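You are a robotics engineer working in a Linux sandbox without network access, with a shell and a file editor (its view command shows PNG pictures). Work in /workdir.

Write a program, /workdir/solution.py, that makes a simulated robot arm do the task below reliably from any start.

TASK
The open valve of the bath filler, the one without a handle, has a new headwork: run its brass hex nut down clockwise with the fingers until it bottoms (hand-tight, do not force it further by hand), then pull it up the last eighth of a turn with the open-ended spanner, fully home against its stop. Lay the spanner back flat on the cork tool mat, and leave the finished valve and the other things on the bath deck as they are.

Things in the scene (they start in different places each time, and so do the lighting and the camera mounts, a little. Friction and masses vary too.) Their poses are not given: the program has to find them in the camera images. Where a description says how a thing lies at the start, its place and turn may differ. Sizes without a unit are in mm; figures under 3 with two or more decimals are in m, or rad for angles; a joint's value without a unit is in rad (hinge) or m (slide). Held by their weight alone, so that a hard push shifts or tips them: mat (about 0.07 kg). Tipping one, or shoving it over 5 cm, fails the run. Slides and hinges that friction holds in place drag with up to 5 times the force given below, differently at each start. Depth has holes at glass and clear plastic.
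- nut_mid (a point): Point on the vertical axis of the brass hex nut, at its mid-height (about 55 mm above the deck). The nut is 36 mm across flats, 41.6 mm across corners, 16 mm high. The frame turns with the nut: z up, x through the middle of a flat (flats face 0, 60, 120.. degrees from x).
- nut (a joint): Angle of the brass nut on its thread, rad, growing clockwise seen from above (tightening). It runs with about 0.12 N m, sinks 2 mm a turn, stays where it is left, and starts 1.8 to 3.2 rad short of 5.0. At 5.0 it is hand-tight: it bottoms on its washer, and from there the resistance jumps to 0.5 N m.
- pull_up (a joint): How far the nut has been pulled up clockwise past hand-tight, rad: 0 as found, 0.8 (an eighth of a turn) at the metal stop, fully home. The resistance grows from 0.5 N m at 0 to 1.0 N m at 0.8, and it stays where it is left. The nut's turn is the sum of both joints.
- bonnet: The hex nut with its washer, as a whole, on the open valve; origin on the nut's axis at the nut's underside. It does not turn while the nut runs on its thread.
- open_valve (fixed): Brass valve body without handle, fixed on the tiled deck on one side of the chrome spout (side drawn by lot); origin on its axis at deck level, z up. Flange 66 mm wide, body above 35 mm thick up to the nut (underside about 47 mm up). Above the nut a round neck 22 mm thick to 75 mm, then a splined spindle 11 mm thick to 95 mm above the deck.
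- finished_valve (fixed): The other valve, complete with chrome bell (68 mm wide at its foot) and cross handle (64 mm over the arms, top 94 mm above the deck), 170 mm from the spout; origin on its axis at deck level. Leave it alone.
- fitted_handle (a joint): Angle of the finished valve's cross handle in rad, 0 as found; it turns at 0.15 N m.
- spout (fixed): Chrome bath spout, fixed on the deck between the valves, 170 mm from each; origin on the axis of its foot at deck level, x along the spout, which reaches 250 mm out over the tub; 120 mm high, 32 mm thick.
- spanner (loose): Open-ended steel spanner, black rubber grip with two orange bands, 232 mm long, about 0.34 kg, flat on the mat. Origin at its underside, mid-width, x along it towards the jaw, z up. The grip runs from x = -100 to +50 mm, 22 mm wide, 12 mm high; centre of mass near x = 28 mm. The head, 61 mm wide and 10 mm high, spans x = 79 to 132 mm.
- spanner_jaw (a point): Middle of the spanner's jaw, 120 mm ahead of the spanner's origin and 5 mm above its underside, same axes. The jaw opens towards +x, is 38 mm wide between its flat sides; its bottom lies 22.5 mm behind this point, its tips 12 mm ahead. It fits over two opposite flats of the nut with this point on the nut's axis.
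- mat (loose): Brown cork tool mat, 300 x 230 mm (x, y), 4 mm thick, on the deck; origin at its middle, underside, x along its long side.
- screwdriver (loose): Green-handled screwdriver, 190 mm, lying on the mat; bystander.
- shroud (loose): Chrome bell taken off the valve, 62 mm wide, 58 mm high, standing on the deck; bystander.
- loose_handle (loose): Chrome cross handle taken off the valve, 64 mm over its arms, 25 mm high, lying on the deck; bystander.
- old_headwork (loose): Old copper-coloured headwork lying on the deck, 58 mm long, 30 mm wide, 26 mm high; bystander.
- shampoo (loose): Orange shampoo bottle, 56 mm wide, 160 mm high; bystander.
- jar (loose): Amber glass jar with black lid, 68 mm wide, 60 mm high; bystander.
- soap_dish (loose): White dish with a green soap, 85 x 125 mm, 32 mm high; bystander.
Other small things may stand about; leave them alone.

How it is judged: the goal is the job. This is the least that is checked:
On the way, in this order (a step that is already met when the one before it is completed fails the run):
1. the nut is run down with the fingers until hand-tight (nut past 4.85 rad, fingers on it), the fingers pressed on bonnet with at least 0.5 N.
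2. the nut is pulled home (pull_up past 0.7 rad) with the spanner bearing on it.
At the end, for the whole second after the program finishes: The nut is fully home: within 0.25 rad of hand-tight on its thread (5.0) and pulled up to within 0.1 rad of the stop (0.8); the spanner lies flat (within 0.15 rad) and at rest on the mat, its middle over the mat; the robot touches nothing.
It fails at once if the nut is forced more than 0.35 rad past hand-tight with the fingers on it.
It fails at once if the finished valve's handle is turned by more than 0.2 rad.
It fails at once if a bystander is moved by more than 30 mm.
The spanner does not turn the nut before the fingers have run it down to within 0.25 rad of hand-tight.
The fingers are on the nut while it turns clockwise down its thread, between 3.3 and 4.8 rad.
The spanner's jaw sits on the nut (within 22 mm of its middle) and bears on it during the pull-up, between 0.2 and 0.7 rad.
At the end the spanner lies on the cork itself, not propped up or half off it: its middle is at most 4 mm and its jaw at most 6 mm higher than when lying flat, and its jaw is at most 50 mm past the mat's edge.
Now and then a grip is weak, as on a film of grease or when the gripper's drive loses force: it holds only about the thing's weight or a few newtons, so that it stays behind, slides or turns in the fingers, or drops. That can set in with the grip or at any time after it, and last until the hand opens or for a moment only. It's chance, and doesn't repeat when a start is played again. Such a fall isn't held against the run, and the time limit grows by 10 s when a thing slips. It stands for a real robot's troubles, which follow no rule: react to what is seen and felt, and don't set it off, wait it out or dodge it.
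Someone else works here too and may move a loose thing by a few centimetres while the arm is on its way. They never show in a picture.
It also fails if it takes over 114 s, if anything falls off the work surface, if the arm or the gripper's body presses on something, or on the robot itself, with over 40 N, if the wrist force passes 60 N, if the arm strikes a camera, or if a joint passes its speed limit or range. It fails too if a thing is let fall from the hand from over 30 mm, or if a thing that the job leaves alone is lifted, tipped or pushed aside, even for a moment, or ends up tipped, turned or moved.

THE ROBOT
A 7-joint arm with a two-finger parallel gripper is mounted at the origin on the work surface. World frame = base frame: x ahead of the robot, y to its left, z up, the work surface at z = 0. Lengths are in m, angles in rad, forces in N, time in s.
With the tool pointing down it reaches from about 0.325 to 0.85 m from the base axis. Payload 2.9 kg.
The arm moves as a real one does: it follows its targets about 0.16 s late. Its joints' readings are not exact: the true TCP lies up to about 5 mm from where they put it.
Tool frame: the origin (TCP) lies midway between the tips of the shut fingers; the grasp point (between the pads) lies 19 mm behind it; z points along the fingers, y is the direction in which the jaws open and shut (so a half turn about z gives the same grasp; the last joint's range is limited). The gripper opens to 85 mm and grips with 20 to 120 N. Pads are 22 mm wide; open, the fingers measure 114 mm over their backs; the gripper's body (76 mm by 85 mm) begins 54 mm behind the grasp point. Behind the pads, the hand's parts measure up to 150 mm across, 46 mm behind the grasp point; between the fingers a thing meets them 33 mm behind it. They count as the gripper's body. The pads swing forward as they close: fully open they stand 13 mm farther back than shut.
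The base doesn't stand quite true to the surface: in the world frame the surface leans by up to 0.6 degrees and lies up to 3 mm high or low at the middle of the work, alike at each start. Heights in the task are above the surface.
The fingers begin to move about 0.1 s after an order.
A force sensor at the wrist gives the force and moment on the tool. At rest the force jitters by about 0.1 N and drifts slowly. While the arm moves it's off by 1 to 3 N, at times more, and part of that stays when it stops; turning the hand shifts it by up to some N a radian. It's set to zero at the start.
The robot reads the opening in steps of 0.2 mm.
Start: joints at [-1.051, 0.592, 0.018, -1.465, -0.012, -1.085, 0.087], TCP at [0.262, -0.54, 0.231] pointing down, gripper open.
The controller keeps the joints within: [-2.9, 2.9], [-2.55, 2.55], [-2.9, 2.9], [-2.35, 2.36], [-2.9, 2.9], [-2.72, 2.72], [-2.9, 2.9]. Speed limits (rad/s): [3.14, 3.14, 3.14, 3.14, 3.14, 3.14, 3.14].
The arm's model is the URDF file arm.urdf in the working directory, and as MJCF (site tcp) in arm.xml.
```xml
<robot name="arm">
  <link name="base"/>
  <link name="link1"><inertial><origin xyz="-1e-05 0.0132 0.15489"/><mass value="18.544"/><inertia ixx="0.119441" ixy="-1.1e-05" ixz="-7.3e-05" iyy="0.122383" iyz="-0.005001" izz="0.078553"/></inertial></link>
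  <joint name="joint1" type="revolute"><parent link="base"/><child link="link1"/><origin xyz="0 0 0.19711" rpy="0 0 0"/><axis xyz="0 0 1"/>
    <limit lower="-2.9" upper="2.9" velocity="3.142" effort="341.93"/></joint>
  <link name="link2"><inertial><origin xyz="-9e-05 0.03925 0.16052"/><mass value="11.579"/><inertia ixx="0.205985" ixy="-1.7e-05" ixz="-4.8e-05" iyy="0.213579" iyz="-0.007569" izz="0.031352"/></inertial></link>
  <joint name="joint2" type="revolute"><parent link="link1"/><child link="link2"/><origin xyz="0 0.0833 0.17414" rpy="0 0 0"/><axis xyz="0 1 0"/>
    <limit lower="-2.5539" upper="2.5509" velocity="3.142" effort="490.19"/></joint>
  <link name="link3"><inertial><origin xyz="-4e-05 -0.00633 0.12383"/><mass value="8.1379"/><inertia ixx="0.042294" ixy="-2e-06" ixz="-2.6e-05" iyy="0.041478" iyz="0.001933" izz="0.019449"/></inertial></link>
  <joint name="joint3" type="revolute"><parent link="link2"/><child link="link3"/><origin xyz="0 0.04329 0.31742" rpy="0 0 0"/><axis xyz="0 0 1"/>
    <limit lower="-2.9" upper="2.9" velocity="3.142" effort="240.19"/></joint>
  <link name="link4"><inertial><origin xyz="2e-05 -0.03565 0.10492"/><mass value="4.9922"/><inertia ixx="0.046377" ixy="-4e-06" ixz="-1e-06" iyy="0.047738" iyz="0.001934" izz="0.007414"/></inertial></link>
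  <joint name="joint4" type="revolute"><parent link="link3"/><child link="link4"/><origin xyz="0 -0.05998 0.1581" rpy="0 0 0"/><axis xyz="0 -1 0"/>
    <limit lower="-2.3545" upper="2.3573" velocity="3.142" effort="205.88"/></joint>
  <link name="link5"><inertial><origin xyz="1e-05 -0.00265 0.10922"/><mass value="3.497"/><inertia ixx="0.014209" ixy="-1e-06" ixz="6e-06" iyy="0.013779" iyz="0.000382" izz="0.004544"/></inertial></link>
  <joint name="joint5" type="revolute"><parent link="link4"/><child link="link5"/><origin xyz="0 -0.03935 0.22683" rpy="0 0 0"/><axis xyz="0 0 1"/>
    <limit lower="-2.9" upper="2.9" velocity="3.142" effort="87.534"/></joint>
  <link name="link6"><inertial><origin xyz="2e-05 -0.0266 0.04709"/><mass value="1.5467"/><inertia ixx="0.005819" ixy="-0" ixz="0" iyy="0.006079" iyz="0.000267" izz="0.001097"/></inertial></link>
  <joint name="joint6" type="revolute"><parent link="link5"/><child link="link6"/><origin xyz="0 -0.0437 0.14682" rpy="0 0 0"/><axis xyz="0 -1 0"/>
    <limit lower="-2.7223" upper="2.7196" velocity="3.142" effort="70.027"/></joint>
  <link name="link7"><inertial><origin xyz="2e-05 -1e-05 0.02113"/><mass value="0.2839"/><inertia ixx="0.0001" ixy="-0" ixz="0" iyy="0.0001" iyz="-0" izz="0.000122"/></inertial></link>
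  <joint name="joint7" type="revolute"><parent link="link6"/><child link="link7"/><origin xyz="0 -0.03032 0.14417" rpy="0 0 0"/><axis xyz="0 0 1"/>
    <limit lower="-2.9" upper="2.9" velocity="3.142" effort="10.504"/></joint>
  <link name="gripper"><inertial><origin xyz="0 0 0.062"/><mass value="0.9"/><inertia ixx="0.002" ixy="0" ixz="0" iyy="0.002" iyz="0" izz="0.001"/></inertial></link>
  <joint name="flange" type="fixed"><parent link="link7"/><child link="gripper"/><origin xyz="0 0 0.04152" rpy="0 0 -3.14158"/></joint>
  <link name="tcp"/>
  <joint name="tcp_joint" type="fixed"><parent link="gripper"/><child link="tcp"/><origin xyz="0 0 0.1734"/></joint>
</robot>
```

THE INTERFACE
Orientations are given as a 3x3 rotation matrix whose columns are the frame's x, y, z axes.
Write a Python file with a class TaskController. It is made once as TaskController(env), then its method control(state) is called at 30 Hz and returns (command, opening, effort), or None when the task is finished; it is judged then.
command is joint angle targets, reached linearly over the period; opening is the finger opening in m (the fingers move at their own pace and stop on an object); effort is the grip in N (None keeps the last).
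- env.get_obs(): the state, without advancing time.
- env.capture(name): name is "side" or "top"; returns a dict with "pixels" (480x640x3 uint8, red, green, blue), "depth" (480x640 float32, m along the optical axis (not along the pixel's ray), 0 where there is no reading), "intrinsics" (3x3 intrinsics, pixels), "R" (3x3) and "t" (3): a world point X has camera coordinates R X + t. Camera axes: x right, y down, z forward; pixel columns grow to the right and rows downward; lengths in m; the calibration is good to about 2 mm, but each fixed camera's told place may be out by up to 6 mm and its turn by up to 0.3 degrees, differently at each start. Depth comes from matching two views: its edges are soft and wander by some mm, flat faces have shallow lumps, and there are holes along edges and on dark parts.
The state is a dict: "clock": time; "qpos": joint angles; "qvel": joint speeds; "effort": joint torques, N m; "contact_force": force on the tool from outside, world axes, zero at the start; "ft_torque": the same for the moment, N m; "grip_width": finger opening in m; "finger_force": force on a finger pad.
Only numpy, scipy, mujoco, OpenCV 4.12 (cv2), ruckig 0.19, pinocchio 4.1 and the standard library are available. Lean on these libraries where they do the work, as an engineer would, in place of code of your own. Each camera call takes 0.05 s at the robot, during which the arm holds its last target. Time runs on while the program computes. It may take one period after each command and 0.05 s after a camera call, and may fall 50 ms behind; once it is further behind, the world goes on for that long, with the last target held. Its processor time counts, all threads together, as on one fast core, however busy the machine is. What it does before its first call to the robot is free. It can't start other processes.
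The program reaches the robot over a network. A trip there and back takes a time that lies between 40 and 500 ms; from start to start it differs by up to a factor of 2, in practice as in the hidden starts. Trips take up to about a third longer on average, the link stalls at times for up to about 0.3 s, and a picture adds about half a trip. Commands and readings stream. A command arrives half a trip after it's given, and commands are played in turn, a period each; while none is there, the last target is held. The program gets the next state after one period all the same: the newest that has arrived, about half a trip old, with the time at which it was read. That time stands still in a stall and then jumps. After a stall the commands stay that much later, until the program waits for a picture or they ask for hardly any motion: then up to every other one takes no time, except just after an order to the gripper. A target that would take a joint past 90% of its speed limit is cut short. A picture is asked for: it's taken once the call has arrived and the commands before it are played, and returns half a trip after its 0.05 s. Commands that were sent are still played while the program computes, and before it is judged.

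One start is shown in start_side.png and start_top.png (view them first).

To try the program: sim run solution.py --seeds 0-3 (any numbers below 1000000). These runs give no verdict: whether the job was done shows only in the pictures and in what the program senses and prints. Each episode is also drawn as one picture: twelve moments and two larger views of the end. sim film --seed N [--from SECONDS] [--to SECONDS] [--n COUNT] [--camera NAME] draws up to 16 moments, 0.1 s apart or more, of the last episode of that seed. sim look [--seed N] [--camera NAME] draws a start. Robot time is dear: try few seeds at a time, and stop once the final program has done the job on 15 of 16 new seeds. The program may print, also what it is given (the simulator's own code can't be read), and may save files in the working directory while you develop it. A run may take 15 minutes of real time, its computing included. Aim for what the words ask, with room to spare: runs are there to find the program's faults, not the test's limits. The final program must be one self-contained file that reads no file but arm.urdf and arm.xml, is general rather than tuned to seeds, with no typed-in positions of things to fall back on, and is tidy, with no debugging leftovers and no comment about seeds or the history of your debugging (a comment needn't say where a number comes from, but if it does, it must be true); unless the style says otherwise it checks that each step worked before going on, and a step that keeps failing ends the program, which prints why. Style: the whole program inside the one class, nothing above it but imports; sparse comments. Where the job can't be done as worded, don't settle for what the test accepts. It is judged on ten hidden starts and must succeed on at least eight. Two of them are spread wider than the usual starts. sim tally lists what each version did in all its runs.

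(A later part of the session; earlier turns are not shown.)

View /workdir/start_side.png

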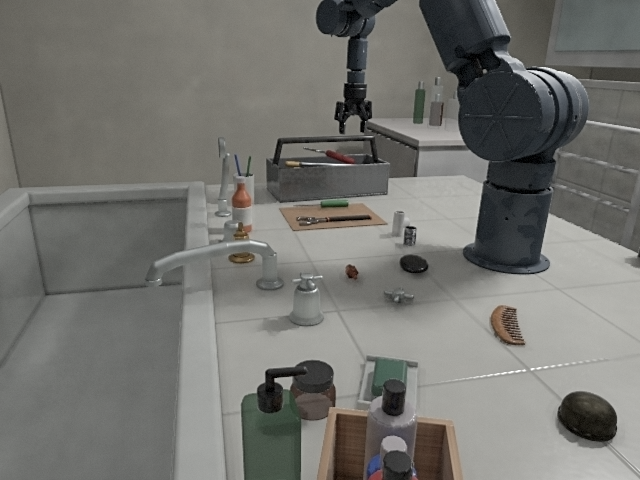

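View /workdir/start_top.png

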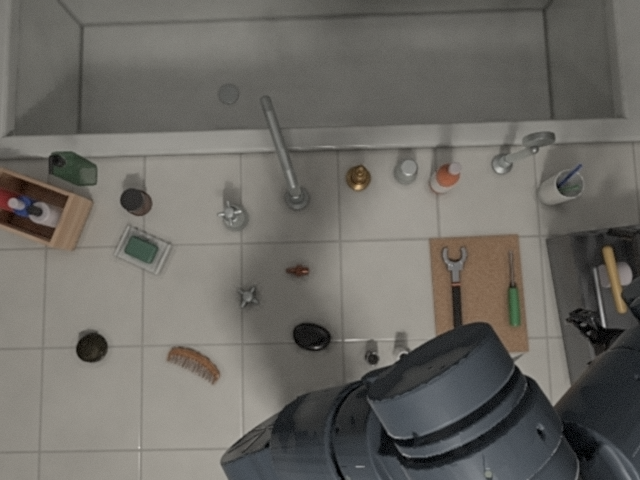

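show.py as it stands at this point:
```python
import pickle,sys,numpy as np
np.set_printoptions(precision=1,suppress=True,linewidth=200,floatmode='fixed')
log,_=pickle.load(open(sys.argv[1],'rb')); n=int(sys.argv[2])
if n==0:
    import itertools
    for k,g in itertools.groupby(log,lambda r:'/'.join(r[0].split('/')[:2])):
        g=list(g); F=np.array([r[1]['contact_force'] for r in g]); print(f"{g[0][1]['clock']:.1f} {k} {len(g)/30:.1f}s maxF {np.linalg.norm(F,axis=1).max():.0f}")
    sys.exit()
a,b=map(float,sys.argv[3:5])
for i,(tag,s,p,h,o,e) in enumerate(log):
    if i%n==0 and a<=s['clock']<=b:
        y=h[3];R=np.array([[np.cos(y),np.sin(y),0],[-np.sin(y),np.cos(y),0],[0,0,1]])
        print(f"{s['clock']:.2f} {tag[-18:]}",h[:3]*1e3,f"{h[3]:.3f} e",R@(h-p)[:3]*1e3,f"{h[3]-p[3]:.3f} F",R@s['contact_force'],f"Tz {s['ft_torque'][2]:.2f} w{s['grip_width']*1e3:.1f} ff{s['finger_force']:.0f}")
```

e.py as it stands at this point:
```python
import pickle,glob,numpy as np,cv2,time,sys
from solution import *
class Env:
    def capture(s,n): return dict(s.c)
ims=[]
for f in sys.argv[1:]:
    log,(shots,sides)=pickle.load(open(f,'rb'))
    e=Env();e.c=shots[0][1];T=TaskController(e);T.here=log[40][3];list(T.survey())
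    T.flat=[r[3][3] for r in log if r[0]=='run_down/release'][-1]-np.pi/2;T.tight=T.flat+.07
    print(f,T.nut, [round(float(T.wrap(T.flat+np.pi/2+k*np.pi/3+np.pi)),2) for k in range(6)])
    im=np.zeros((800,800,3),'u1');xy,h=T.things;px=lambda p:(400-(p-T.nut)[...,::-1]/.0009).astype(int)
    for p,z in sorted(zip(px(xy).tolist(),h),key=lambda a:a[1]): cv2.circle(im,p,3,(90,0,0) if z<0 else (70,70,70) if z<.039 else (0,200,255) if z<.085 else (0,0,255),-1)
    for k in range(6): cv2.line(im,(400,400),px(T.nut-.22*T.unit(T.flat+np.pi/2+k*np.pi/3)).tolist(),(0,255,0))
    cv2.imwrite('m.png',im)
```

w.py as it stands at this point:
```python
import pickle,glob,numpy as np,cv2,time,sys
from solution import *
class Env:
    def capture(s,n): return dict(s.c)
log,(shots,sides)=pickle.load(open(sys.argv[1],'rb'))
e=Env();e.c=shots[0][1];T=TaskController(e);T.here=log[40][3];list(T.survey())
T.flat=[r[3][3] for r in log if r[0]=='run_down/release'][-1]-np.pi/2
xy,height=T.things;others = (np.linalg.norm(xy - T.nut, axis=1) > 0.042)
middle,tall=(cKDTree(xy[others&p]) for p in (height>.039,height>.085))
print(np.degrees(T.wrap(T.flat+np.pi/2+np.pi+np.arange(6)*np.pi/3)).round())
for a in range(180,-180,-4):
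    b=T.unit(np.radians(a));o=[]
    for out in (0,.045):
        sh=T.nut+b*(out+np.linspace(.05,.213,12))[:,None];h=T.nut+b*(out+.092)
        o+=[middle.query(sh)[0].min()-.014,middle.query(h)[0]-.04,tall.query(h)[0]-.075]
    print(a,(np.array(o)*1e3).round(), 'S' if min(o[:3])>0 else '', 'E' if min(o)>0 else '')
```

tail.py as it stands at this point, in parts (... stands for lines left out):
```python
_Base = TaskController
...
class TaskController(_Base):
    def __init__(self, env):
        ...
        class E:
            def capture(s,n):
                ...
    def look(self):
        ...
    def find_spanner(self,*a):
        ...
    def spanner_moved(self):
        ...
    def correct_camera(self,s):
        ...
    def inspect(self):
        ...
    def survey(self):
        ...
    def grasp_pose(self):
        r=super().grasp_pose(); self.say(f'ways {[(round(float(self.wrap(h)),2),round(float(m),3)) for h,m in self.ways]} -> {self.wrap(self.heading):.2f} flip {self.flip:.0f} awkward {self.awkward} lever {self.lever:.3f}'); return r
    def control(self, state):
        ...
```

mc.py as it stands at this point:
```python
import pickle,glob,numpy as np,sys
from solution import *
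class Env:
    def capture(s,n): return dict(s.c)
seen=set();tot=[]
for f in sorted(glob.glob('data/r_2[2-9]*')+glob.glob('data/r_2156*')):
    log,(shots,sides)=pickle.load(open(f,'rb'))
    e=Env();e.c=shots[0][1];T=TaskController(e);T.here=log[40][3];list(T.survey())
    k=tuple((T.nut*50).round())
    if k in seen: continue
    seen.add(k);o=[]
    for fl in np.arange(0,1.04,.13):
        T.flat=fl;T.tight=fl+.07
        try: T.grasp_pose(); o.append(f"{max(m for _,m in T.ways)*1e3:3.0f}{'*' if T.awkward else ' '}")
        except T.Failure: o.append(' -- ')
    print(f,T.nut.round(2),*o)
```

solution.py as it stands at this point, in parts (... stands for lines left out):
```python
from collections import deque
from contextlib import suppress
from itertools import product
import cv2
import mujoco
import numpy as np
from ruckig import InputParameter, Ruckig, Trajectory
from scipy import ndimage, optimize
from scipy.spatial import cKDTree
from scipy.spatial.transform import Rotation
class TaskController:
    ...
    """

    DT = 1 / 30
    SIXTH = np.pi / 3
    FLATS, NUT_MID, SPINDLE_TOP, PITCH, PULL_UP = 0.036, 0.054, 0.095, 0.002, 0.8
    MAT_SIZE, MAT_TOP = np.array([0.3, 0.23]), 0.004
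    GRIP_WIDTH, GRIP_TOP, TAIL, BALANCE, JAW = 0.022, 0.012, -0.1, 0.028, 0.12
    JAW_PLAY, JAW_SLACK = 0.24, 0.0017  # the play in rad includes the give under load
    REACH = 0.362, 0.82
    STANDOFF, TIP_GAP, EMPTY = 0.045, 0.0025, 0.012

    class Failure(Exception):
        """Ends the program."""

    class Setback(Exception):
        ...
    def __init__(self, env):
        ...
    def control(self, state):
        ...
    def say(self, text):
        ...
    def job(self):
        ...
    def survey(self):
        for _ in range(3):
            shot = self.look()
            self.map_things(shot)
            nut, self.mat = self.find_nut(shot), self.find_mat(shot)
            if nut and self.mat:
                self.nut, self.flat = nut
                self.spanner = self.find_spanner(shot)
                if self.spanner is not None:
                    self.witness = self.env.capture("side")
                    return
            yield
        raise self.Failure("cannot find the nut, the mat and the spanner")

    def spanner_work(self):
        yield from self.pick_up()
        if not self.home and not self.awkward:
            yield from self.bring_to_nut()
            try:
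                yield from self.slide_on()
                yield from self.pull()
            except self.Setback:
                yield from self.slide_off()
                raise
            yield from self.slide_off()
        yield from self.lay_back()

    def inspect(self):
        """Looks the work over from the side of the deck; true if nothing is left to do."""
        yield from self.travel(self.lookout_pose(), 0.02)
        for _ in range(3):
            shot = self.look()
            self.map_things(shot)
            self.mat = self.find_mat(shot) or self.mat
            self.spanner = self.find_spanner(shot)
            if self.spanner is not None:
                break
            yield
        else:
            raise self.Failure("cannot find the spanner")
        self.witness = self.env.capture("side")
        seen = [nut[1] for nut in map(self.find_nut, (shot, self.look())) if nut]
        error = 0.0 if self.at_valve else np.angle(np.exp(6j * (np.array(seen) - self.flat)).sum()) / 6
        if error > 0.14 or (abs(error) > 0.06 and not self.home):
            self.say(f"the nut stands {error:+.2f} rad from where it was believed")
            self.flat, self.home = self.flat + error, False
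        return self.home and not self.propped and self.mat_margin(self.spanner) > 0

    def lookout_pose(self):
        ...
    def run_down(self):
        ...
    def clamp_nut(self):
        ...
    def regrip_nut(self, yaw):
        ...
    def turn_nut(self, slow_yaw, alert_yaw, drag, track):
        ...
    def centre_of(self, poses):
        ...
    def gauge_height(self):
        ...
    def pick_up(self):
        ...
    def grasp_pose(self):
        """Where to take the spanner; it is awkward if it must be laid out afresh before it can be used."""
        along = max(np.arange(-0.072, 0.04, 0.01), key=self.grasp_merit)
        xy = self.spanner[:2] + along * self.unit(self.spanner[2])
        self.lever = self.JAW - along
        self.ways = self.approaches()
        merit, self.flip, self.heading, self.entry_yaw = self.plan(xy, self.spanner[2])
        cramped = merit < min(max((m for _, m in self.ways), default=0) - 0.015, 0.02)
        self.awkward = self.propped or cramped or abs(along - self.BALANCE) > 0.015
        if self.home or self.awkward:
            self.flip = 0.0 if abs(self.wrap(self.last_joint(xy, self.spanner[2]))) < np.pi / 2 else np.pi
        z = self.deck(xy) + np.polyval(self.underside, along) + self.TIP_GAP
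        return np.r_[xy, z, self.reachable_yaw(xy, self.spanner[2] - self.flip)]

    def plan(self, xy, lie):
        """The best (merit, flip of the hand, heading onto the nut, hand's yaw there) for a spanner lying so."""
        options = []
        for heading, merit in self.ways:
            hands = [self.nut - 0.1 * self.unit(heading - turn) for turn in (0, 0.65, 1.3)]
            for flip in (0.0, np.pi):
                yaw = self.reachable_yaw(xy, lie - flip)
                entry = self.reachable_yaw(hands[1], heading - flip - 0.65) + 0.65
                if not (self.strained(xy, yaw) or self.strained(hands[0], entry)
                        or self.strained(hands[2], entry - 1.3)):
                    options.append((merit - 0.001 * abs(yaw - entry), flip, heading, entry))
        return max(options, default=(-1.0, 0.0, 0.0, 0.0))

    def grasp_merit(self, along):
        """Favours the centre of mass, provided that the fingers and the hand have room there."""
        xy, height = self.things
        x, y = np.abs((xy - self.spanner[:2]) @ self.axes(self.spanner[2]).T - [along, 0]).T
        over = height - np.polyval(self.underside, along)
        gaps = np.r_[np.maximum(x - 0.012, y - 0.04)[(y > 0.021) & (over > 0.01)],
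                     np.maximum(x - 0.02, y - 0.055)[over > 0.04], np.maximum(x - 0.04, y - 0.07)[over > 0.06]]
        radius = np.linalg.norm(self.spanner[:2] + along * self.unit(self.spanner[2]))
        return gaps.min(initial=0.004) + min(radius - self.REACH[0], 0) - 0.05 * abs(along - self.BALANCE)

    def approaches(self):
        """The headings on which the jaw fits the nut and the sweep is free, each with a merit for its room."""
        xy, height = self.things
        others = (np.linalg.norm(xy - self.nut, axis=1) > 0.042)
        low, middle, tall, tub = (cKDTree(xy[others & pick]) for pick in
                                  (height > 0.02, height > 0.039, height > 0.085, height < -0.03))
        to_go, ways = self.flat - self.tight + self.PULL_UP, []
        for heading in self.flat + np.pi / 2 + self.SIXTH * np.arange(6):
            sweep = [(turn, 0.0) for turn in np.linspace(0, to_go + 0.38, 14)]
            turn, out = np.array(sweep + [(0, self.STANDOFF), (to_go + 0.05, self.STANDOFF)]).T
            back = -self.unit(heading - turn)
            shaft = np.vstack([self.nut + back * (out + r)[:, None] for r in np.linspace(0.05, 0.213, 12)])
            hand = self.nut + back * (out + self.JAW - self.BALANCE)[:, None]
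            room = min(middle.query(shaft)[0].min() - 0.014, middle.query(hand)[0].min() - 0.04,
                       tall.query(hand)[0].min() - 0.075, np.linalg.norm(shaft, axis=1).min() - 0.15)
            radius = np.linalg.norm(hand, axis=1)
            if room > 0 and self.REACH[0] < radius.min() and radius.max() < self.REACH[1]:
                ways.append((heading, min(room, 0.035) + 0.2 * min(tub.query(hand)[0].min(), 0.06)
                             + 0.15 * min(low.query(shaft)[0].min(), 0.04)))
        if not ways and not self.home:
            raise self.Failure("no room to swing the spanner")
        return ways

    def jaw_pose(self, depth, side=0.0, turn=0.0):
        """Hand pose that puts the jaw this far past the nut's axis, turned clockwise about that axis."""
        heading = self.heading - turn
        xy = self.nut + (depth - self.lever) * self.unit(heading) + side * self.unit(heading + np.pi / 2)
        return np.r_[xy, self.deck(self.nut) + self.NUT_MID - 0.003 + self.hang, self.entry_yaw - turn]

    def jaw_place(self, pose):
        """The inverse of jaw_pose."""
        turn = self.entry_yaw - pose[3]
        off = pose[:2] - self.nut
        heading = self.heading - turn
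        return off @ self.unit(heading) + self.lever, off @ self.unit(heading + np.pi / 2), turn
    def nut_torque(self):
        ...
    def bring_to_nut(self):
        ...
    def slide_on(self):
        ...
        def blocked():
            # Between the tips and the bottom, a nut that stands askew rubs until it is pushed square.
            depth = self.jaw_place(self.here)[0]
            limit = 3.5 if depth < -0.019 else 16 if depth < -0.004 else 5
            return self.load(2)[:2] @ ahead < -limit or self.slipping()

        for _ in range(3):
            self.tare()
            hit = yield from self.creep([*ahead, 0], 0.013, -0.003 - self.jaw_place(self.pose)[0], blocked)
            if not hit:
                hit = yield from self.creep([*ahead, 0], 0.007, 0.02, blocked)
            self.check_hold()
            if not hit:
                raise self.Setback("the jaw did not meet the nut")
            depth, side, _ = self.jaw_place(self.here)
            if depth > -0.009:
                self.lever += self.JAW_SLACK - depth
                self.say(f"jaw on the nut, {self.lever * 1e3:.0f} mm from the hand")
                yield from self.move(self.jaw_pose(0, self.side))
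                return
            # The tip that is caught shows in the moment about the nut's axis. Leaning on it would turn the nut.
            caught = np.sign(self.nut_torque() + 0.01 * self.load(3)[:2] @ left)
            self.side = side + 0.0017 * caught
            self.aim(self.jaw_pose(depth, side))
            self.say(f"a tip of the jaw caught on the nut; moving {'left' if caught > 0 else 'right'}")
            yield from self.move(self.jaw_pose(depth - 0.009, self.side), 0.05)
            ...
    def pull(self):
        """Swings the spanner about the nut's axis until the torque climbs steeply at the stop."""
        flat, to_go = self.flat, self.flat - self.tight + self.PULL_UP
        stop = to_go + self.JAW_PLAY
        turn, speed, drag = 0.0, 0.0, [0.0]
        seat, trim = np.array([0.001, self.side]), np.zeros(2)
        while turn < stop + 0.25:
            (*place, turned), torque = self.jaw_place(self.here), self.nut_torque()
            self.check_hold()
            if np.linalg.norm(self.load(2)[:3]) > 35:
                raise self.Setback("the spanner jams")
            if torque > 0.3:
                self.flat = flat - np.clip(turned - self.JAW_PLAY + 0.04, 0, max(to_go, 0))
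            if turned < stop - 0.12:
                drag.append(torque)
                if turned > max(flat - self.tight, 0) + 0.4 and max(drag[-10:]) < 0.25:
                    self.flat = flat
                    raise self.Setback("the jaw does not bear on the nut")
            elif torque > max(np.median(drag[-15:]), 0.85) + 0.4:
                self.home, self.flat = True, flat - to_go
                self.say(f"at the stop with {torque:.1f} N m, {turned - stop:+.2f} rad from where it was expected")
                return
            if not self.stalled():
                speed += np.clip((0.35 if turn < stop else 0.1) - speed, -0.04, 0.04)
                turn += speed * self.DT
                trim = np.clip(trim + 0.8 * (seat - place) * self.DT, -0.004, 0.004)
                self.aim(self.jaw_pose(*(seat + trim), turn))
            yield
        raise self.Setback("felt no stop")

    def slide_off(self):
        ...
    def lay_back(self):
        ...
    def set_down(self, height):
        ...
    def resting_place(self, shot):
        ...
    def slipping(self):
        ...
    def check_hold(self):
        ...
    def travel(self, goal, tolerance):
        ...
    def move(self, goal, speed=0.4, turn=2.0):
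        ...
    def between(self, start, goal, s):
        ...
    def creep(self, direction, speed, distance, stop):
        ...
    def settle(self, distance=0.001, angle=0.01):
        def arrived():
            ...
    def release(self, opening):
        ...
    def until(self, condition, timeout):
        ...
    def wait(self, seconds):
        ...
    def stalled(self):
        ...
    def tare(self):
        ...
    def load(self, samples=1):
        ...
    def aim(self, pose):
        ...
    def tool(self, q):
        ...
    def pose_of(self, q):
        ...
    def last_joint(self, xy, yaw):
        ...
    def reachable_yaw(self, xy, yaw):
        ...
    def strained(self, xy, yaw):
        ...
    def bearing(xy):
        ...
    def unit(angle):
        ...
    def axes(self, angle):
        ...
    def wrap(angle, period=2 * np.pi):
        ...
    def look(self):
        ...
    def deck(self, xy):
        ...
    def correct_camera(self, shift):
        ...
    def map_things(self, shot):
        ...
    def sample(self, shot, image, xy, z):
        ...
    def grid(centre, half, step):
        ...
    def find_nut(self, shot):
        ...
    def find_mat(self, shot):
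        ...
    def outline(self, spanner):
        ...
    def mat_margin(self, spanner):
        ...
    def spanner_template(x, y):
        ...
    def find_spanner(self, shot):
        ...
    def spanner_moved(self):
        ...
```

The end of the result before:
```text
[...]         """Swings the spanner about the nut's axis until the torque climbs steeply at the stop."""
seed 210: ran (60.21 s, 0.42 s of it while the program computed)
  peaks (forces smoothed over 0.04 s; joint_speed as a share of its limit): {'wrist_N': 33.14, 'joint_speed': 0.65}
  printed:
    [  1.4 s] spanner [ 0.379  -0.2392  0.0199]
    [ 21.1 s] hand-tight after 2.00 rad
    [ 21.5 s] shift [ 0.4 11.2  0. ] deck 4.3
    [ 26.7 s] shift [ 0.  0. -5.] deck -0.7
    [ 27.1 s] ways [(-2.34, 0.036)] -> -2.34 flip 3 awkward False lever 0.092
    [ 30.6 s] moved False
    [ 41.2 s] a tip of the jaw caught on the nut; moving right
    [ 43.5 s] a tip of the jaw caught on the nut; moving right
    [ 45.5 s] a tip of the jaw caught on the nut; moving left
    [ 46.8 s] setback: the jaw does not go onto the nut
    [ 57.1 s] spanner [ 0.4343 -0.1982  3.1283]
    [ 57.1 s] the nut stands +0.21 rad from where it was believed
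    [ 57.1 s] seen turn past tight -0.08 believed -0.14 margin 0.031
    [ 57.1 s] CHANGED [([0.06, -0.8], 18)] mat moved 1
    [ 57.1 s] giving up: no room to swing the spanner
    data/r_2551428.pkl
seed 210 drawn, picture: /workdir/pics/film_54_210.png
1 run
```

```bash
cd /workdir && python3 show.py data/r_2551428.pkl 3 40.6 46.5; python3 e.py data/r_2551428.pkl; python3 w.py data/r_2551428.pkl | grep -e S -e '^\['; python3 - <<'E'
import pickle,cv2,numpy as np
log,(shots,sides)=pickle.load(open('data/r_2551428.pkl','rb'))
m=cv2.imread('m.png');p=cv2.resize(shots[-1][1]['pixels'][60:360,250:550,::-1],(800,800));cv2.imwrite('m.png',np.hstack([m,p]))
E
```

View /workdir/m.png

```text
40.63 slide_on/creep [747.5 -54.1  53.0] 0.799 e [ 5.5  0.4 -0.1] 0.000 F [-0.6  1.1 -3.9] Tz -0.01 w20.2 ff49
40.73 slide_on/creep [746.6 -55.0  53.0] 0.799 e [ 5.5  0.4 -0.1] 0.000 F [-0.7  0.7 -4.1] Tz 0.00 w20.2 ff49
40.84 slide_on/creep [745.6 -56.0  53.0] 0.799 e [ 5.4  0.4 -0.1] 0.000 F [-0.6  0.7 -3.6] Tz -0.01 w20.2 ff49
40.92 slide_on/creep [744.8 -57.2  53.1] 0.798 e [ 5.3  0.2 -0.0] 0.000 F [-0.9  0.7 -3.7] Tz -0.00 w20.2 ff49
41.03 slide_on/creep [743.9 -59.1  53.3] 0.798 e [ 4.6 -0.5  0.2] -0.000 F [ 0.1  0.6 -3.8] Tz -0.07 w20.2 ff49
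41.14 slide_on/creep [743.3 -59.3  53.4] 0.798 e [ 5.3 -0.2  0.2] -0.000 F [ 2.0  1.6 -3.6] Tz -0.15 w20.2 ff49
41.23 slide_on/move [742.7 -59.7  53.4] 0.798 e [-0.6 -0.1  0.3] -0.001 F [ 4.1  2.2 -3.5] Tz -0.24 w20.2 ff49
41.33 slide_on/move [742.0 -60.0  53.4] 0.797 e [-5.2 -0.6  0.3] -0.001 F [ 6.3  3.0 -3.5] Tz -0.36 w20.2 ff49
41.43 slide_on/move [741.6 -60.4  53.5] 0.797 e [-9.8 -1.4  0.4] -0.001 F [ 7.8  3.3 -3.6] Tz -0.43 w20.2 ff49
41.53 slide_on/move [741.4 -60.8  53.7] 0.796 e [-10.9  -1.6   0.6] -0.002 F [ 7.2  3.8 -3.4] Tz -0.50 w20.2 ff49
41.63 slide_on/settle [741.6 -60.7  53.8] 0.796 e [-10.7  -1.7   0.7] -0.002 F [ 3.2  6.1 -4.3] Tz -0.49 w20.2 ff49
41.73 slide_on/settle [746.9 -61.8  57.3] 0.792 e [-7.7 -6.3  4.2] -0.006 F [ 2.3  2.5 -4.4] Tz -0.37 w20.2 ff49
41.83 slide_on/settle [749.6 -60.2  60.2] 0.795 e [-4.7 -7.0  7.1] -0.004 F [-1.0  0.1 -2.7] Tz -0.00 w20.2 ff49
41.92 slide_on/settle [749.1 -57.1  57.5] 0.796 e [-2.8 -4.5  4.4] -0.003 F [-1.0  0.5 -4.0] Tz -0.00 w20.2 ff49
42.02 slide_on/settle [747.8 -55.0  54.4] 0.797 e [-2.2 -2.1  1.3] -0.001 F [-0.9  0.7 -3.7] Tz 0.02 w20.2 ff49
42.13 slide_on/settle [747.5 -53.7  53.1] 0.798 e [-1.5 -1.1  0.0] -0.000 F [-0.9  0.8 -4.1] Tz -0.01 w20.2 ff49
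42.23 slide_on/settle [747.9 -53.1  53.3] 0.799 e [-0.8 -0.9  0.2] 0.000 F [-0.8  0.7 -3.6] Tz 0.01 w20.2 ff49
42.33 slide_on/creep [748.0 -52.7  53.5] 0.799 e [ 0.4 -0.7  0.4] 0.001 F [-0.7  0.7 -3.6] Tz 0.01 w20.2 ff49
42.42 slide_on/creep [748.0 -52.6  53.4] 0.799 e [ 1.8 -0.6  0.3] 0.001 F [-0.6  0.6 -3.7] Tz 0.02 w20.2 ff49
42.52 slide_on/creep [747.9 -52.5  53.3] 0.799 e [ 3.1 -0.5  0.2] 0.001 F [-0.7  0.6 -3.7] Tz -0.00 w20.2 ff49
42.64 slide_on/creep [747.9 -52.5  53.3] 0.799 e [ 4.3 -0.5  0.2] 0.001 F [-0.9  0.8 -3.6] Tz -0.00 w20.2 ff49
42.72 slide_on/creep [747.9 -52.5  53.3] 0.799 e [ 5.7 -0.5  0.2] 0.001 F [-0.8  0.6 -3.6] Tz 0.00 w20.2 ff49
42.83 slide_on/creep [747.9 -52.5  53.3] 0.799 e [ 7.0 -0.5  0.2] 0.001 F [-0.9  0.7 -3.5] Tz 0.01 w20.2 ff49
42.92 slide_on/creep [746.1 -52.6  52.4] 0.799 e [ 7.0  0.8 -0.7] 0.001 F [-1.0  0.5 -3.4] Tz 0.01 w20.2 ff49
43.03 slide_on/creep [740.9 -52.4  49.0] 0.802 e [ 4.8  4.6 -4.2] 0.004 F [-1.0  1.2 -4.0] Tz -0.00 w20.2 ff49
43.13 slide_on/creep [740.7 -52.5  47.9] 0.803 e [ 5.9  4.6 -5.2] 0.005 F [ 0.0  1.1 -4.7] Tz 0.01 w20.2 ff49
43.23 slide_on/creep [741.0 -55.2  49.9] 0.801 e [ 5.5  2.5 -3.2] 0.003 F [-1.2  0.8 -3.9] Tz 0.01 w20.2 ff49
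43.32 slide_on/creep [741.4 -57.3  52.0] 0.800 e [ 5.5  0.9 -1.2] 0.002 F [-0.7  0.9 -3.4] Tz -0.00 w20.2 ff49
43.43 slide_on/creep [741.0 -58.9  53.3] 0.798 e [ 5.4 -0.0  0.1] -0.000 F [ 0.5  1.3 -3.8] Tz -0.07 w20.2 ff49
43.52 slide_on/creep [740.6 -59.3  53.4] 0.798 e [6.1 0.0 0.2] -0.000 F [ 2.6  1.9 -3.5] Tz -0.19 w20.2 ff49
43.62 slide_on/move [740.3 -59.6  53.4] 0.798 e [-1.5 -0.4  0.3] -0.000 F [ 6.3  2.0 -3.7] Tz -0.27 w20.2 ff49
43.73 slide_on/move [739.8 -60.2  53.6] 0.798 e [-7.0 -1.3  0.4] -0.001 F [ 7.5  2.3 -3.3] Tz -0.32 w20.2 ff49
43.83 slide_on/move [738.8 -60.9  53.5] 0.797 e [-11.2  -1.6   0.4] -0.001 F [ 7.3  2.9 -3.1] Tz -0.38 w20.2 ff49
43.91 slide_on/settle [738.3 -61.5  53.6] 0.796 e [-12.0  -1.7   0.5] -0.002 F [ 6.0  3.4 -3.2] Tz -0.44 w20.2 ff49
44.04 slide_on/settle [739.1 -61.5  54.0] 0.795 e [-11.5  -2.3   0.9] -0.004 F [ 1.3  5.2 -4.6] Tz -0.42 w20.2 ff49
44.10 slide_on/settle [742.4 -62.2  56.0] 0.791 e [-9.6 -5.2  2.9] -0.007 F [ 1.9  3.8 -4.5] Tz -0.47 w20.2 ff49
44.22 slide_on/settle [747.1 -59.5  59.9] 0.795 e [-4.4 -6.6  6.8] -0.003 F [-0.5  0.4 -2.1] Tz 0.01 w20.2 ff49
44.33 slide_on/settle [746.6 -55.8  56.6] 0.797 e [-2.2 -3.7  3.5] -0.002 F [-0.9  0.6 -3.6] Tz -0.01 w20.2 ff49
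44.42 slide_on/settle [745.2 -54.3  53.8] 0.798 e [-2.0 -1.6  0.7] -0.001 F [-0.6  1.0 -3.8] Tz 0.01 w20.2 ff49
44.53 slide_on/settle [745.3 -53.3  53.1] 0.798 e [-1.2 -0.9  0.0] 0.000 F [-1.0  0.8 -3.6] Tz -0.01 w20.2 ff49
44.64 slide_on/creep [745.6 -52.5  53.4] 0.798 e [-0.0 -0.7  0.3] 0.000 F [-0.9  0.5 -3.5] Tz 0.01 w20.2 ff49
44.73 slide_on/creep [745.6 -51.9  53.4] 0.798 e [ 1.7 -0.2  0.3] -0.000 F [-0.8  0.5 -3.5] Tz -0.00 w20.2 ff49
44.82 slide_on/creep [745.5 -51.9  53.3] 0.798 e [ 3.0 -0.2  0.2] -0.000 F [-0.8  0.5 -3.6] Tz 0.00 w20.2 ff49
44.93 slide_on/creep [745.5 -51.8  53.2] 0.798 e [ 4.2 -0.1  0.1] -0.000 F [-0.9  0.6 -3.8] Tz 0.00 w20.2 ff49
45.04 slide_on/creep [745.5 -51.9  53.3] 0.798 e [ 5.5 -0.1  0.1] -0.000 F [-0.8  0.7 -3.6] Tz 0.01 w20.2 ff49
45.11 slide_on/creep [745.5 -51.8  53.2] 0.798 e [ 6.8 -0.1  0.1] -0.000 F [-0.9  0.6 -3.5] Tz 0.01 w20.2 ff49
45.23 slide_on/creep [744.1 -51.9  52.6] 0.798 e [ 7.1  0.9 -0.5] -0.000 F [-0.6  0.2 -3.0] Tz -0.00 w20.2 ff49
45.33 slide_on/creep [739.5 -51.7  49.5] 0.801 e [ 5.3  4.3 -3.6] 0.003 F [-1.2  1.1 -3.6] Tz -0.01 w20.2 ff49
45.42 slide_on/creep [738.6 -51.4  48.2] 0.803 e [ 6.2  5.1 -4.9] 0.005 F [ 0.4  0.4 -3.6] Tz 0.06 w20.2 ff49
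45.52 slide_on/move [738.8 -53.2  49.0] 0.802 e [-1.1 -0.1 -4.1] 0.004 F [ 0.5  0.6 -3.7] Tz 0.04 w20.2 ff49
45.62 slide_on/move [738.2 -56.6  51.2] 0.799 e [-7.9 -1.2 -1.9] 0.001 F [-1.6 -0.3 -3.3] Tz 0.01 w20.2 ff49
45.72 slide_on/move [738.2 -58.3  52.7] 0.798 e [-13.2  -1.6  -0.5] -0.000 F [-0.7  0.9 -3.8] Tz -0.03 w20.2 ff49
45.83 slide_on/move [738.1 -58.9  53.4] 0.797 e [-14.3  -1.9   0.2] -0.001 F [-1.0  0.7 -3.2] Tz 0.01 w20.2 ff49
45.92 slide_on/settle [737.8 -58.1  53.1] 0.793 e [-13.9  -1.2  -0.1] -0.005 F [-1.4  0.5 -4.2] Tz -0.00 w20.2 ff49
46.04 slide_on/settle [746.1 -54.2  57.6] 0.793 e [-5.3 -4.4  4.5] -0.005 F [-0.3 -0.4 -2.6] Tz 0.01 w20.2 ff49
46.13 slide_on/settle [750.5 -50.3  60.1] 0.796 e [ 0.5 -4.8  7.0] -0.002 F [ 0.5 -0.1 -2.1] Tz 0.00 w20.2 ff49
46.22 slide_on/settle [748.5 -48.8  56.6] 0.797 e [ 0.2 -2.3  3.5] -0.001 F [-0.7  0.9 -3.9] Tz 0.02 w20.2 ff49
46.33 slide_off/move [746.5 -48.1  53.4] 0.797 e [-0.7 -0.4  0.3] -0.001 F [-0.7  1.0 -3.9] Tz 0.01 w20.2 ff49
46.43 slide_off/move [746.7 -47.8  53.2] 0.798 e [-2.8 -0.3  0.1] -0.001 F [-0.7  0.7 -3.6] Tz -0.01 w20.2 ff49
data/r_2551428.pkl [ 0.66115296 -0.14972437] [2.88, -2.36, -1.31, -0.26, 0.79, 1.83]
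[ 165. -135.  -75.  -15.   45.  105.]
180 [56. 46. 81. 73. 76. 97.] S E
176 [60. 51. 75. 79. 82. 88.] S E
172 [63. 56. 68. 84. 88. 80.] S E
168 [67. 62. 62. 89. 93. 71.] S E
164 [70. 66. 55. 95. 88. 62.] S E
160 [73. 71. 49. 99. 79. 53.] S E
156 [76. 72. 43. 94. 69. 43.] S E
152 [79. 65. 36. 85. 60. 34.] S E
148 [76. 59. 30. 76. 50. 24.] S E
144 [67. 54. 24. 67. 41. 15.] S E
140 [57. 48. 19. 57. 31.  5.] S E
136 [46. 43. 13. 46. 22. -4.] S 
132 [ 35.  39.   8.  35.  13. -14.] S 
128 [ 24.  35.   4.  24.   4. -23.] S 
124 [ 12.  31.   0.  12.  -4. -32.] S 
60 [  5.  60.  28. -12.  31.  -4.] S 
56 [16. 66. 33. -1. 38.  3.] S 
52 [29. 72. 37. 11. 45. 10.] S E
48 [43. 77. 42. 26. 54. 19.] S E
44 [57. 82. 47. 42. 61. 28.] S E
40 [72. 88. 53. 58. 69. 37.] S E
36 [86. 94. 59. 75. 77. 46.] S E
32 [101. 100.  65.  93.  86.  56.] S E
28 [100. 106.  71. 111.  95.  65.] S E
24 [ 98. 110.  78. 128. 104.  75.] S E
20 [ 97. 108.  84. 137. 114.  84.] S E
16 [ 95. 105.  90. 134. 123.  94.] S E
12 [ 93. 102.  97. 130. 133. 103.] S E
8 [ 91.  98. 103. 127. 136. 112.] S E
4 [ 88.  94. 109. 122. 131. 121.] S E
0 [ 86.  90. 116. 118. 126. 130.] S E
-4 [ 83.  86. 115. 114. 121. 136.] S E
-8 [ 81.  81. 109. 109. 116. 128.] S E
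-12 [ 78.  76. 103. 104. 111. 120.] S E
-16 [ 75.  72.  97. 100. 105. 111.] S E
-20 [ 72.  67.  90.  95.  99. 103.] S E
-24 [69. 62. 84. 89. 94. 94.] S E
-28 [65. 56. 78. 84. 88. 85.] S E
-32 [62. 51. 71. 79. 82. 75.] S E
-36 [59. 46. 65. 73. 76. 66.] S E
-40 [55. 40. 58. 68. 70. 57.] S E
-44 [52. 35. 52. 62. 64. 47.] S E
-48 [48. 29. 46. 56. 58. 38.] S E
-52 [43. 23. 40. 50. 51. 28.] S E
-56 [39. 17. 35. 45. 44. 19.] S E
-60 [34. 11. 29. 39. 38.  9.] S E
-64 [29.  5. 25. 33. 31.  0.] S E
-152 [28.  5. 77. 32. 31. 81.] S E
-156 [33. 11. 83. 38. 38. 90.] S E
-160 [38. 17. 90. 44. 44. 99.] S E
-164 [ 42.  23.  96.  50.  51. 108.] S E
-168 [ 46.  29.  99.  56.  57. 117.] S E
-172 [ 50.  34.  93.  62.  63. 113.] S E
-176 [ 53.  40.  87.  68.  69. 105.] S E
```

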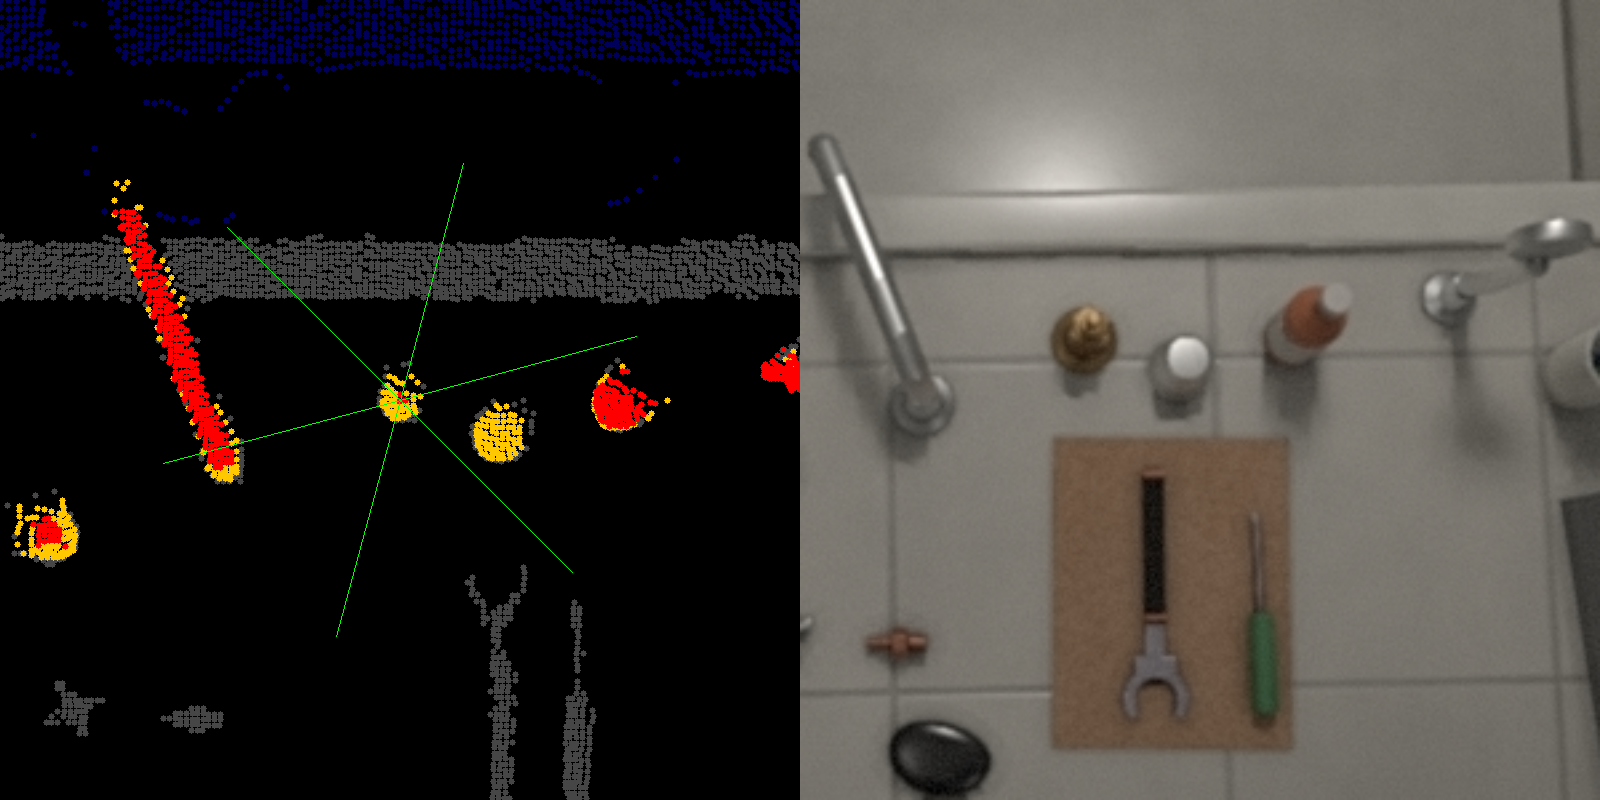

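```bash
cd /workdir && cat > cal.py <<'E'
import pickle,glob,numpy as np
for f in sorted(glob.glob('data/r_2[2-9]*')):
    log,_=pickle.load(open(f,'rb'))
    i=[k for k,r in enumerate(log) if r[0]=='pull']
    if not i: continue
    j=i[0]
    while j+1<len(log) and log[j+1][0].split('/')[0] in('pull','slide_off'): j+=1
    k=[k for k,r in enumerate(log) if r[0].startswith('slide_on/creep')][0]
    z=np.mean([np.r_[r[1]['contact_force'],r[1]['ft_torque']] for r in log[k+15:k+35]],0)
    nut=[r[2][:2] for r in log if r[0]=='gauge_height/creep'][0]
    g=log[i[0]:j];W=np.array([np.r_[r[1]['contact_force'],r[1]['ft_torque']]-z for r in g]);H=np.array([r[3] for r in g]);a=H[:,:2]-nut
    T=W[:,5]+a[:,0]*W[:,1]-a[:,1]*W[:,0];t=g[0][2][3]-H[:,3]+.001;m=t.argmax()
    if T.max()<1: continue
    on=[t[np.argmax(T>x)] for x in(.15,.3,.45)]
    off=t[m+np.argmax(T[m:]<.3)]
    tight=[r[3][3] for r in log if r[0].endswith('turn_nut')][-1];fl=[r[3][3] for r in log if r[0]=='run_down/release'][0]
    togo=.8-(tight-fl)
    print(f[-11:-4],np.round(on,2),f'max {t[m]:.2f} off {off:.2f} togo {togo:.2f} max-togo {t[m]-togo:.2f} off-on {off-on[1]:.2f}',np.interp([.3,.5,.7,.8,.9],t[:m],T[:m]).round(2))
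E
python3 cal.py
```

```text
2206032 [0.02 0.15 0.17] max 1.05 off 0.99 togo 1.60 max-togo -0.54 off-on 0.84 [0.63 0.69 0.78 0.8  0.84]
2206515 [0.04 0.18 0.2 ] max 1.07 off 0.91 togo 1.59 max-togo -0.52 off-on 0.74 [0.61 0.74 0.79 0.81 0.92]
2207430 [0.16 0.17 0.2 ] max 1.12 off 1.02 togo 2.18 max-togo -1.06 off-on 0.85 [0.61 0.69 0.84 0.9  0.93]
2210034 [0.07 0.19 0.21] max 1.11 off 1.05 togo 1.88 max-togo -0.77 off-on 0.87 [0.64 0.72 0.77 0.85 0.83]
2227642 [0.04 0.14 0.16] max 1.02 off 0.91 togo 1.90 max-togo -0.88 off-on 0.78 [0.66 0.79 1.03 1.12 1.17]
2228597 [0.12 0.14 0.17] max 1.06 off 0.93 togo 2.33 max-togo -1.27 off-on 0.79 [0.59 0.76 0.84 0.93 0.94]
2230222 [0.14 0.17 0.19] max 1.10 off 0.89 togo 1.81 max-togo -0.70 off-on 0.72 [0.65 0.76 0.88 0.97 0.98]
2232739 [0.06 0.15 0.16] max 1.02 off 0.89 togo 2.68 max-togo -1.66 off-on 0.74 [0.7  0.84 0.97 1.1  1.18]
2237471 [0.04 0.18 0.19] max 1.06 off 0.93 togo 2.58 max-togo -1.51 off-on 0.76 [0.66 0.77 0.87 0.97 1.03]
2238348 [0.16 0.18 0.2 ] max 1.07 off 0.96 togo 2.61 max-togo -1.54 off-on 0.78 [0.62 0.73 0.85 0.93 0.96]
2297560 [0.02 0.16 0.19] max 1.05 off 0.93 togo 1.60 max-togo -0.55 off-on 0.77 [0.63 0.72 0.94 0.97 1.08]
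2329841 [0.08 0.11 0.12] max 1.02 off 0.92 togo 1.90 max-togo -0.88 off-on 0.82 [0.65 0.79 0.91 0.95 1.02]
2343514 [0.05 0.17 0.19] max 1.08 off 0.99 togo 2.68 max-togo -1.60 off-on 0.82 [0.61 0.73 0.81 0.87 0.94]
2343858 [0.02 0.14 0.16] max 1.04 off 0.90 togo 2.85 max-togo -1.82 off-on 0.76 [0.73 0.88 1.02 1.11 1.18]
2344823 [0.03 0.09 0.1 ] max 0.99 off 0.88 togo 2.48 max-togo -1.49 off-on 0.79 [0.71 0.83 0.96 1.03 1.37]
2346123 [0.12 0.14 0.16] max 1.05 off 0.95 togo 2.33 max-togo -1.28 off-on 0.81 [0.64 0.79 0.85 0.91 0.95]
2352646 [0.13 0.15 0.17] max 1.05 off 0.87 togo 2.92 max-togo -1.87 off-on 0.72 [0.67 0.8  0.86 0.94 0.93]
2354684 [0.13 0.16 0.17] max 1.04 off 0.96 togo 1.86 max-togo -0.82 off-on 0.80 [0.63 0.73 0.85 0.9  0.96]
2357125 [0.05 0.16 0.19] max 1.07 off 0.98 togo 2.25 max-togo -1.18 off-on 0.81 [0.6  0.75 0.81 0.89 0.96]
2357739 [0.13 0.16 0.2 ] max 1.07 off 0.92 togo 1.72 max-togo -0.65 off-on 0.75 [0.67 0.78 0.88 0.91 1.  ]
2400969 [0.05 0.18 0.2 ] max 1.06 off 0.98 togo 1.59 max-togo -0.54 off-on 0.80 [0.63 0.74 0.8  0.84 0.92]
2492405 [0.06 0.18 0.2 ] max 1.08 off 0.96 togo 2.68 max-togo -1.60 off-on 0.78 [0.67 0.79 0.89 0.94 0.97]
2513458 [0.14 0.4  0.43] max 1.30 off 1.20 togo 2.41 max-togo -1.11 off-on 0.80 [0.15 0.65 0.68 0.77 0.79]
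2532670 [0.03 0.14 0.18] max 1.05 off 0.95 togo 2.42 max-togo -1.36 off-on 0.82 [0.68 0.76 0.85 0.9  0.92]
```

```bash
cd /workdir && cp solution.py before2.py && python3 - <<'E'
s=open('solution.py').read()
def rep(a,b):
    global s
    assert s.count(a)==1,a
    s=s.replace(a,b)
def span(a,b,new):
    global s
    i=s.index(a);j=s.index(b,i);s=s[:i]+new+s[j:]
rep("depth - 0.009, self.side), 0.05)","depth - 0.017, self.side), 0.05)")
rep("        for _ in range(3):\n            self.tare()","        for _ in range(4):\n            self.tare()")
rep("        if not self.home and not self.awkward:\n","        while not self.home and not self.awkward:\n")
rep("""            yield from self.slide_off()
        yield from self.lay_back()
""","""            yield from self.slide_off()
            if not self.home:
                self.ways = self.approaches()
                self.awkward = self.adopt(self.plan(self.pose[:2], self.pose[3] + self.flip, [self.flip])) < 0
        yield from self.lay_back()
""")
span("        self.ways = self.approaches()\n        merit,","        self.awkward = self.propped","""        self.ways = self.approaches()
        if not self.ways and not self.home:
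            raise self.Failure("no room to swing the spanner")
        best = max((way[0] for way in self.ways), default=0)
        cramped = self.adopt(self.plan(xy, self.spanner[2])) < min(best - 0.015, 0.02)
""")
span("    def plan(self","    def grasp_merit",'''    def plan(self, xy, lie, flips=(0.0, np.pi)):
        """The best (merit, flip of the hand, heading onto the nut, hand's yaw there, part) for a spanner lying so."""
        options = []
        for (merit, headings, part), flip in product(self.ways, flips):
            yaw = self.reachable_yaw(xy, lie - flip)
            entries = [self.entry(heading, flip) for heading in headings]
            if None not in entries and not self.strained(xy, yaw):
                options.append((merit - 0.001 * abs(yaw - entries[0]), flip, headings[0], entries[0], part))
        return max(options, default=(-1.0, flips[0], 0.0, 0.0, 0.0))

    def adopt(self, plan):
        merit, self.flip, self.heading, self.entry_yaw, self.part = plan
        return merit

    def entry(self, heading, flip):
        """The hand's yaw with the jaw on the nut, or None if the wrist cannot follow the whole swing from there."""
        first, middle, last = (self.nut - 0.1 * self.unit(heading - turn) for turn in (0, 0.65, 1.3))
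        yaw = self.reachable_yaw(middle, heading - flip - 0.65) + 0.65
        return None if self.strained(first, yaw) or self.strained(last, yaw - 1.3) else yaw

''')
span("    def approaches(self","    def jaw_pose",'''    def approaches(self):
        """The ways home as (merit, headings, part): one stroke, or else two, of which the first turns by part."""
        xy, height = self.things
        others = np.linalg.norm(xy - self.nut, axis=1) > 0.042
        trees = [cKDTree(xy[others & pick]) for pick in (height > 0.02, height > 0.039, height > 0.085, height < -0.03)]
        to_go = self.flat - self.tight + self.PULL_UP
        ways = [(merit, [heading], 0.0) for merit, heading in self.strokes(self.flat, to_go, *trees)]
        if not ways:
            for part in np.arange(0.15, to_go - 0.25, 0.05):
                pairs = product(self.strokes(self.flat, part, *trees),
                                self.strokes(self.flat - part, to_go - part, *trees))
                ways += [(min(first[0], second[0]), [first[1], second[1]], part) for first, second in pairs]
        return ways

    def strokes(self, flat, angle, low, middle, tall, tub):
        """The headings on which the jaw fits the nut and is free to turn it by the angle, with merits for the room."""
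        sweep = [(turn, 0.0) for turn in np.linspace(0, angle + 0.38, 14)]
        turn, out = np.array(sweep + [(0, self.STANDOFF), (angle + 0.05, self.STANDOFF)]).T
        for heading in flat + np.pi / 2 + self.SIXTH * np.arange(6):
            back = -self.unit(heading - turn)
            shaft = np.vstack([self.nut + back * (out + r)[:, None] for r in np.linspace(0.05, 0.213, 12)])
            hand = self.nut + back * (out + self.JAW - self.BALANCE)[:, None]
            room = min(middle.query(shaft)[0].min() - 0.014, middle.query(hand)[0].min() - 0.04,
                       tall.query(hand)[0].min() - 0.075, np.linalg.norm(shaft, axis=1).min() - 0.15)
            radius = np.linalg.norm(hand, axis=1)
            if room > 0 and self.REACH[0] < radius.min() and radius.max() < self.REACH[1]:
                yield (min(room, 0.035) + 0.2 * min(tub.query(hand)[0].min(), 0.06)
                       + 0.15 * min(low.query(shaft)[0].min(), 0.04)), heading

''')
rep('''"""Swings the spanner about the nut's axis until the torque climbs steeply at the stop."""''','''"""Swings the spanner about the nut's axis, by the planned part or until the torque climbs at the stop."""''')
rep("        while turn < stop + 0.25:\n","        while turn < (self.part + self.TAKE_UP if self.part else stop + 0.25):\n")
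rep("np.clip(turned - self.JAW_PLAY + 0.04, 0","np.clip(turned - self.TAKE_UP, 0")
rep("""        raise self.Setback("felt no stop")
""","""        if not self.part:
            raise self.Setback("felt no stop")
        yield from self.settle(0.004, 0.02)
        if self.nut_torque() < 0.15 and flat - self.part < self.tight:
            raise self.Setback("the jaw does not bear on the nut")
        self.flat = flat - (self.jaw_place(self.here)[2] - self.TAKE_UP)
        self.say(f"no room to swing on: taking a fresh bite after {flat - self.flat:.2f} rad")
""")
rep("""    JAW_PLAY, JAW_SLACK = 0.24, 0.0017  # the play in rad includes the give under load
""","""    TAKE_UP, JAW_PLAY = 0.2, 0.24  # rad by which the hand leads the nut: while it turns, and at the stop
    JAW_SLACK = 0.0017
""")
open('solution.py','w').write(s)
t=open('tail.py').read()
t=t.replace("[(round(float(self.wrap(h)),2),round(float(m),3)) for h,m in self.ways]","[(np.round(self.wrap(np.array(h)),2).tolist(),round(float(m),3)) for m,h,p in self.ways][:4]").replace("flip {self.flip:.0f}","part {self.part:.2f} flip {self.flip:.0f}")
open('tail.py','w').write(t)
m=open('mc.py').read()
m=m.replace("""max(m for _,m in T.ways)*1e3:3.0f}""","""max(w[0] for w in T.ways)*1e3:3.0f}{'p' if T.part else ' '}""").replace("T.tight=fl+.07","T.tight=fl+.06;t0=time.process_time()").replace("import pickle","import time,pickle").replace("print(f,T.nut.round(2),*o)","print(f,T.nut.round(2),*o,f'{time.process_time()-t0:.2f}s')").replace("1.04,.13","1.04,.08")
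open('mc.py','w').write(m)
E
awk 'length>120' solution.py; python3 mc.py
```

```text
data/r_2156683.pkl [ 0.43 -0.01]  53    53    53    53 *  53 *  53    53    53    53    53    53    53    53   0.02s
data/r_2206032.pkl [0.65 0.17]  51    49    47    49    48    48    48    51    52    52    52    52    52   0.02s
data/r_2206515.pkl [0.58 0.29]  47    47    47    47    47    47    47    47    47    47    47    47    47   0.02s
data/r_2207430.pkl [ 0.66 -0.14]  53    53    52    46    39    32    25    27    32    38    45    52    53   0.02s
data/r_2210034.pkl [0.52 0.01]  53 *  53 *  53    53    50    49    50 *  51 *  53 *  53 *  53 *  53 *  53 * 0.02s
data/r_2227642.pkl [ 0.59 -0.04]  53 *  53    48    47    48    47 *  47 *  47 *  49 *  51 *  53 *  53    53   0.02s
data/r_2228597.pkl [ 0.68 -0.03]  53    53    53    53    53    53    53    53    53    53    53    53    53   0.02s
data/r_2230222.pkl [0.62 0.23]  48    48    48    48    48    49    48    49    49    47    48    48    48   0.02s
data/r_2232739.pkl [0.56 0.27]  49    47    47    47    47    47    47    49    51    53    53    53    51   0.02s
data/r_2237471.pkl [0.46 0.31]  53    53    53    52    50    48    50    51    52    53    53    53    53   0.02s
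data/r_2238348.pkl [ 0.56 -0.01]  53    53    53    53    53    53    53    53    53    53    53    53    53   0.02s
data/r_2343514.pkl [0.55 0.3 ]  47    47    47    47    47    47    47    48    50    51    53    51    49   0.02s
data/r_2343858.pkl [0.48 0.25]  47    47    48    49    50    52    52    50    49    48    47    47    47   0.02s
data/r_2344823.pkl [0.56 0.21]  47    47    47    47    47    47    49    47    47    47    47    47    47   0.02s
data/r_2346123.pkl [ 0.66 -0.11]  53    53    53    53    53    51    44    36    29    35    39    44    51   0.02s
data/r_2352646.pkl [ 0.65 -0.03]  52    52    53    53    53    53    53    53    49    47    47    47    47   0.02s
data/r_2354684.pkl [ 0.44 -0.09]  53    53    53    53    53    53    53    51    30    31    15    50 *  52   0.02s
data/r_2357125.pkl [0.42 0.19]  53    53    53    53    48 *  47 *  47 *  50 *  52 *  52 *  52    53    53   0.02s
data/r_2357739.pkl [ 0.67 -0.05]  48    48    49    47    47    47    47    48    48    48    48 *  48    48   0.02s
data/r_2435600.pkl [ 0.66 -0.17]  --   --   --   --   --   --   --   --   --   --   --   --   --  0.05s
data/r_2483488.pkl [0.56 0.18]  53    50    47    47    47    53    53    48    47    47    47    49    52   0.02s
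data/r_2492405.pkl [0.62 0.35]  47    47    47    47    48    50    46    42    47    47    47    47    47   0.02s
```

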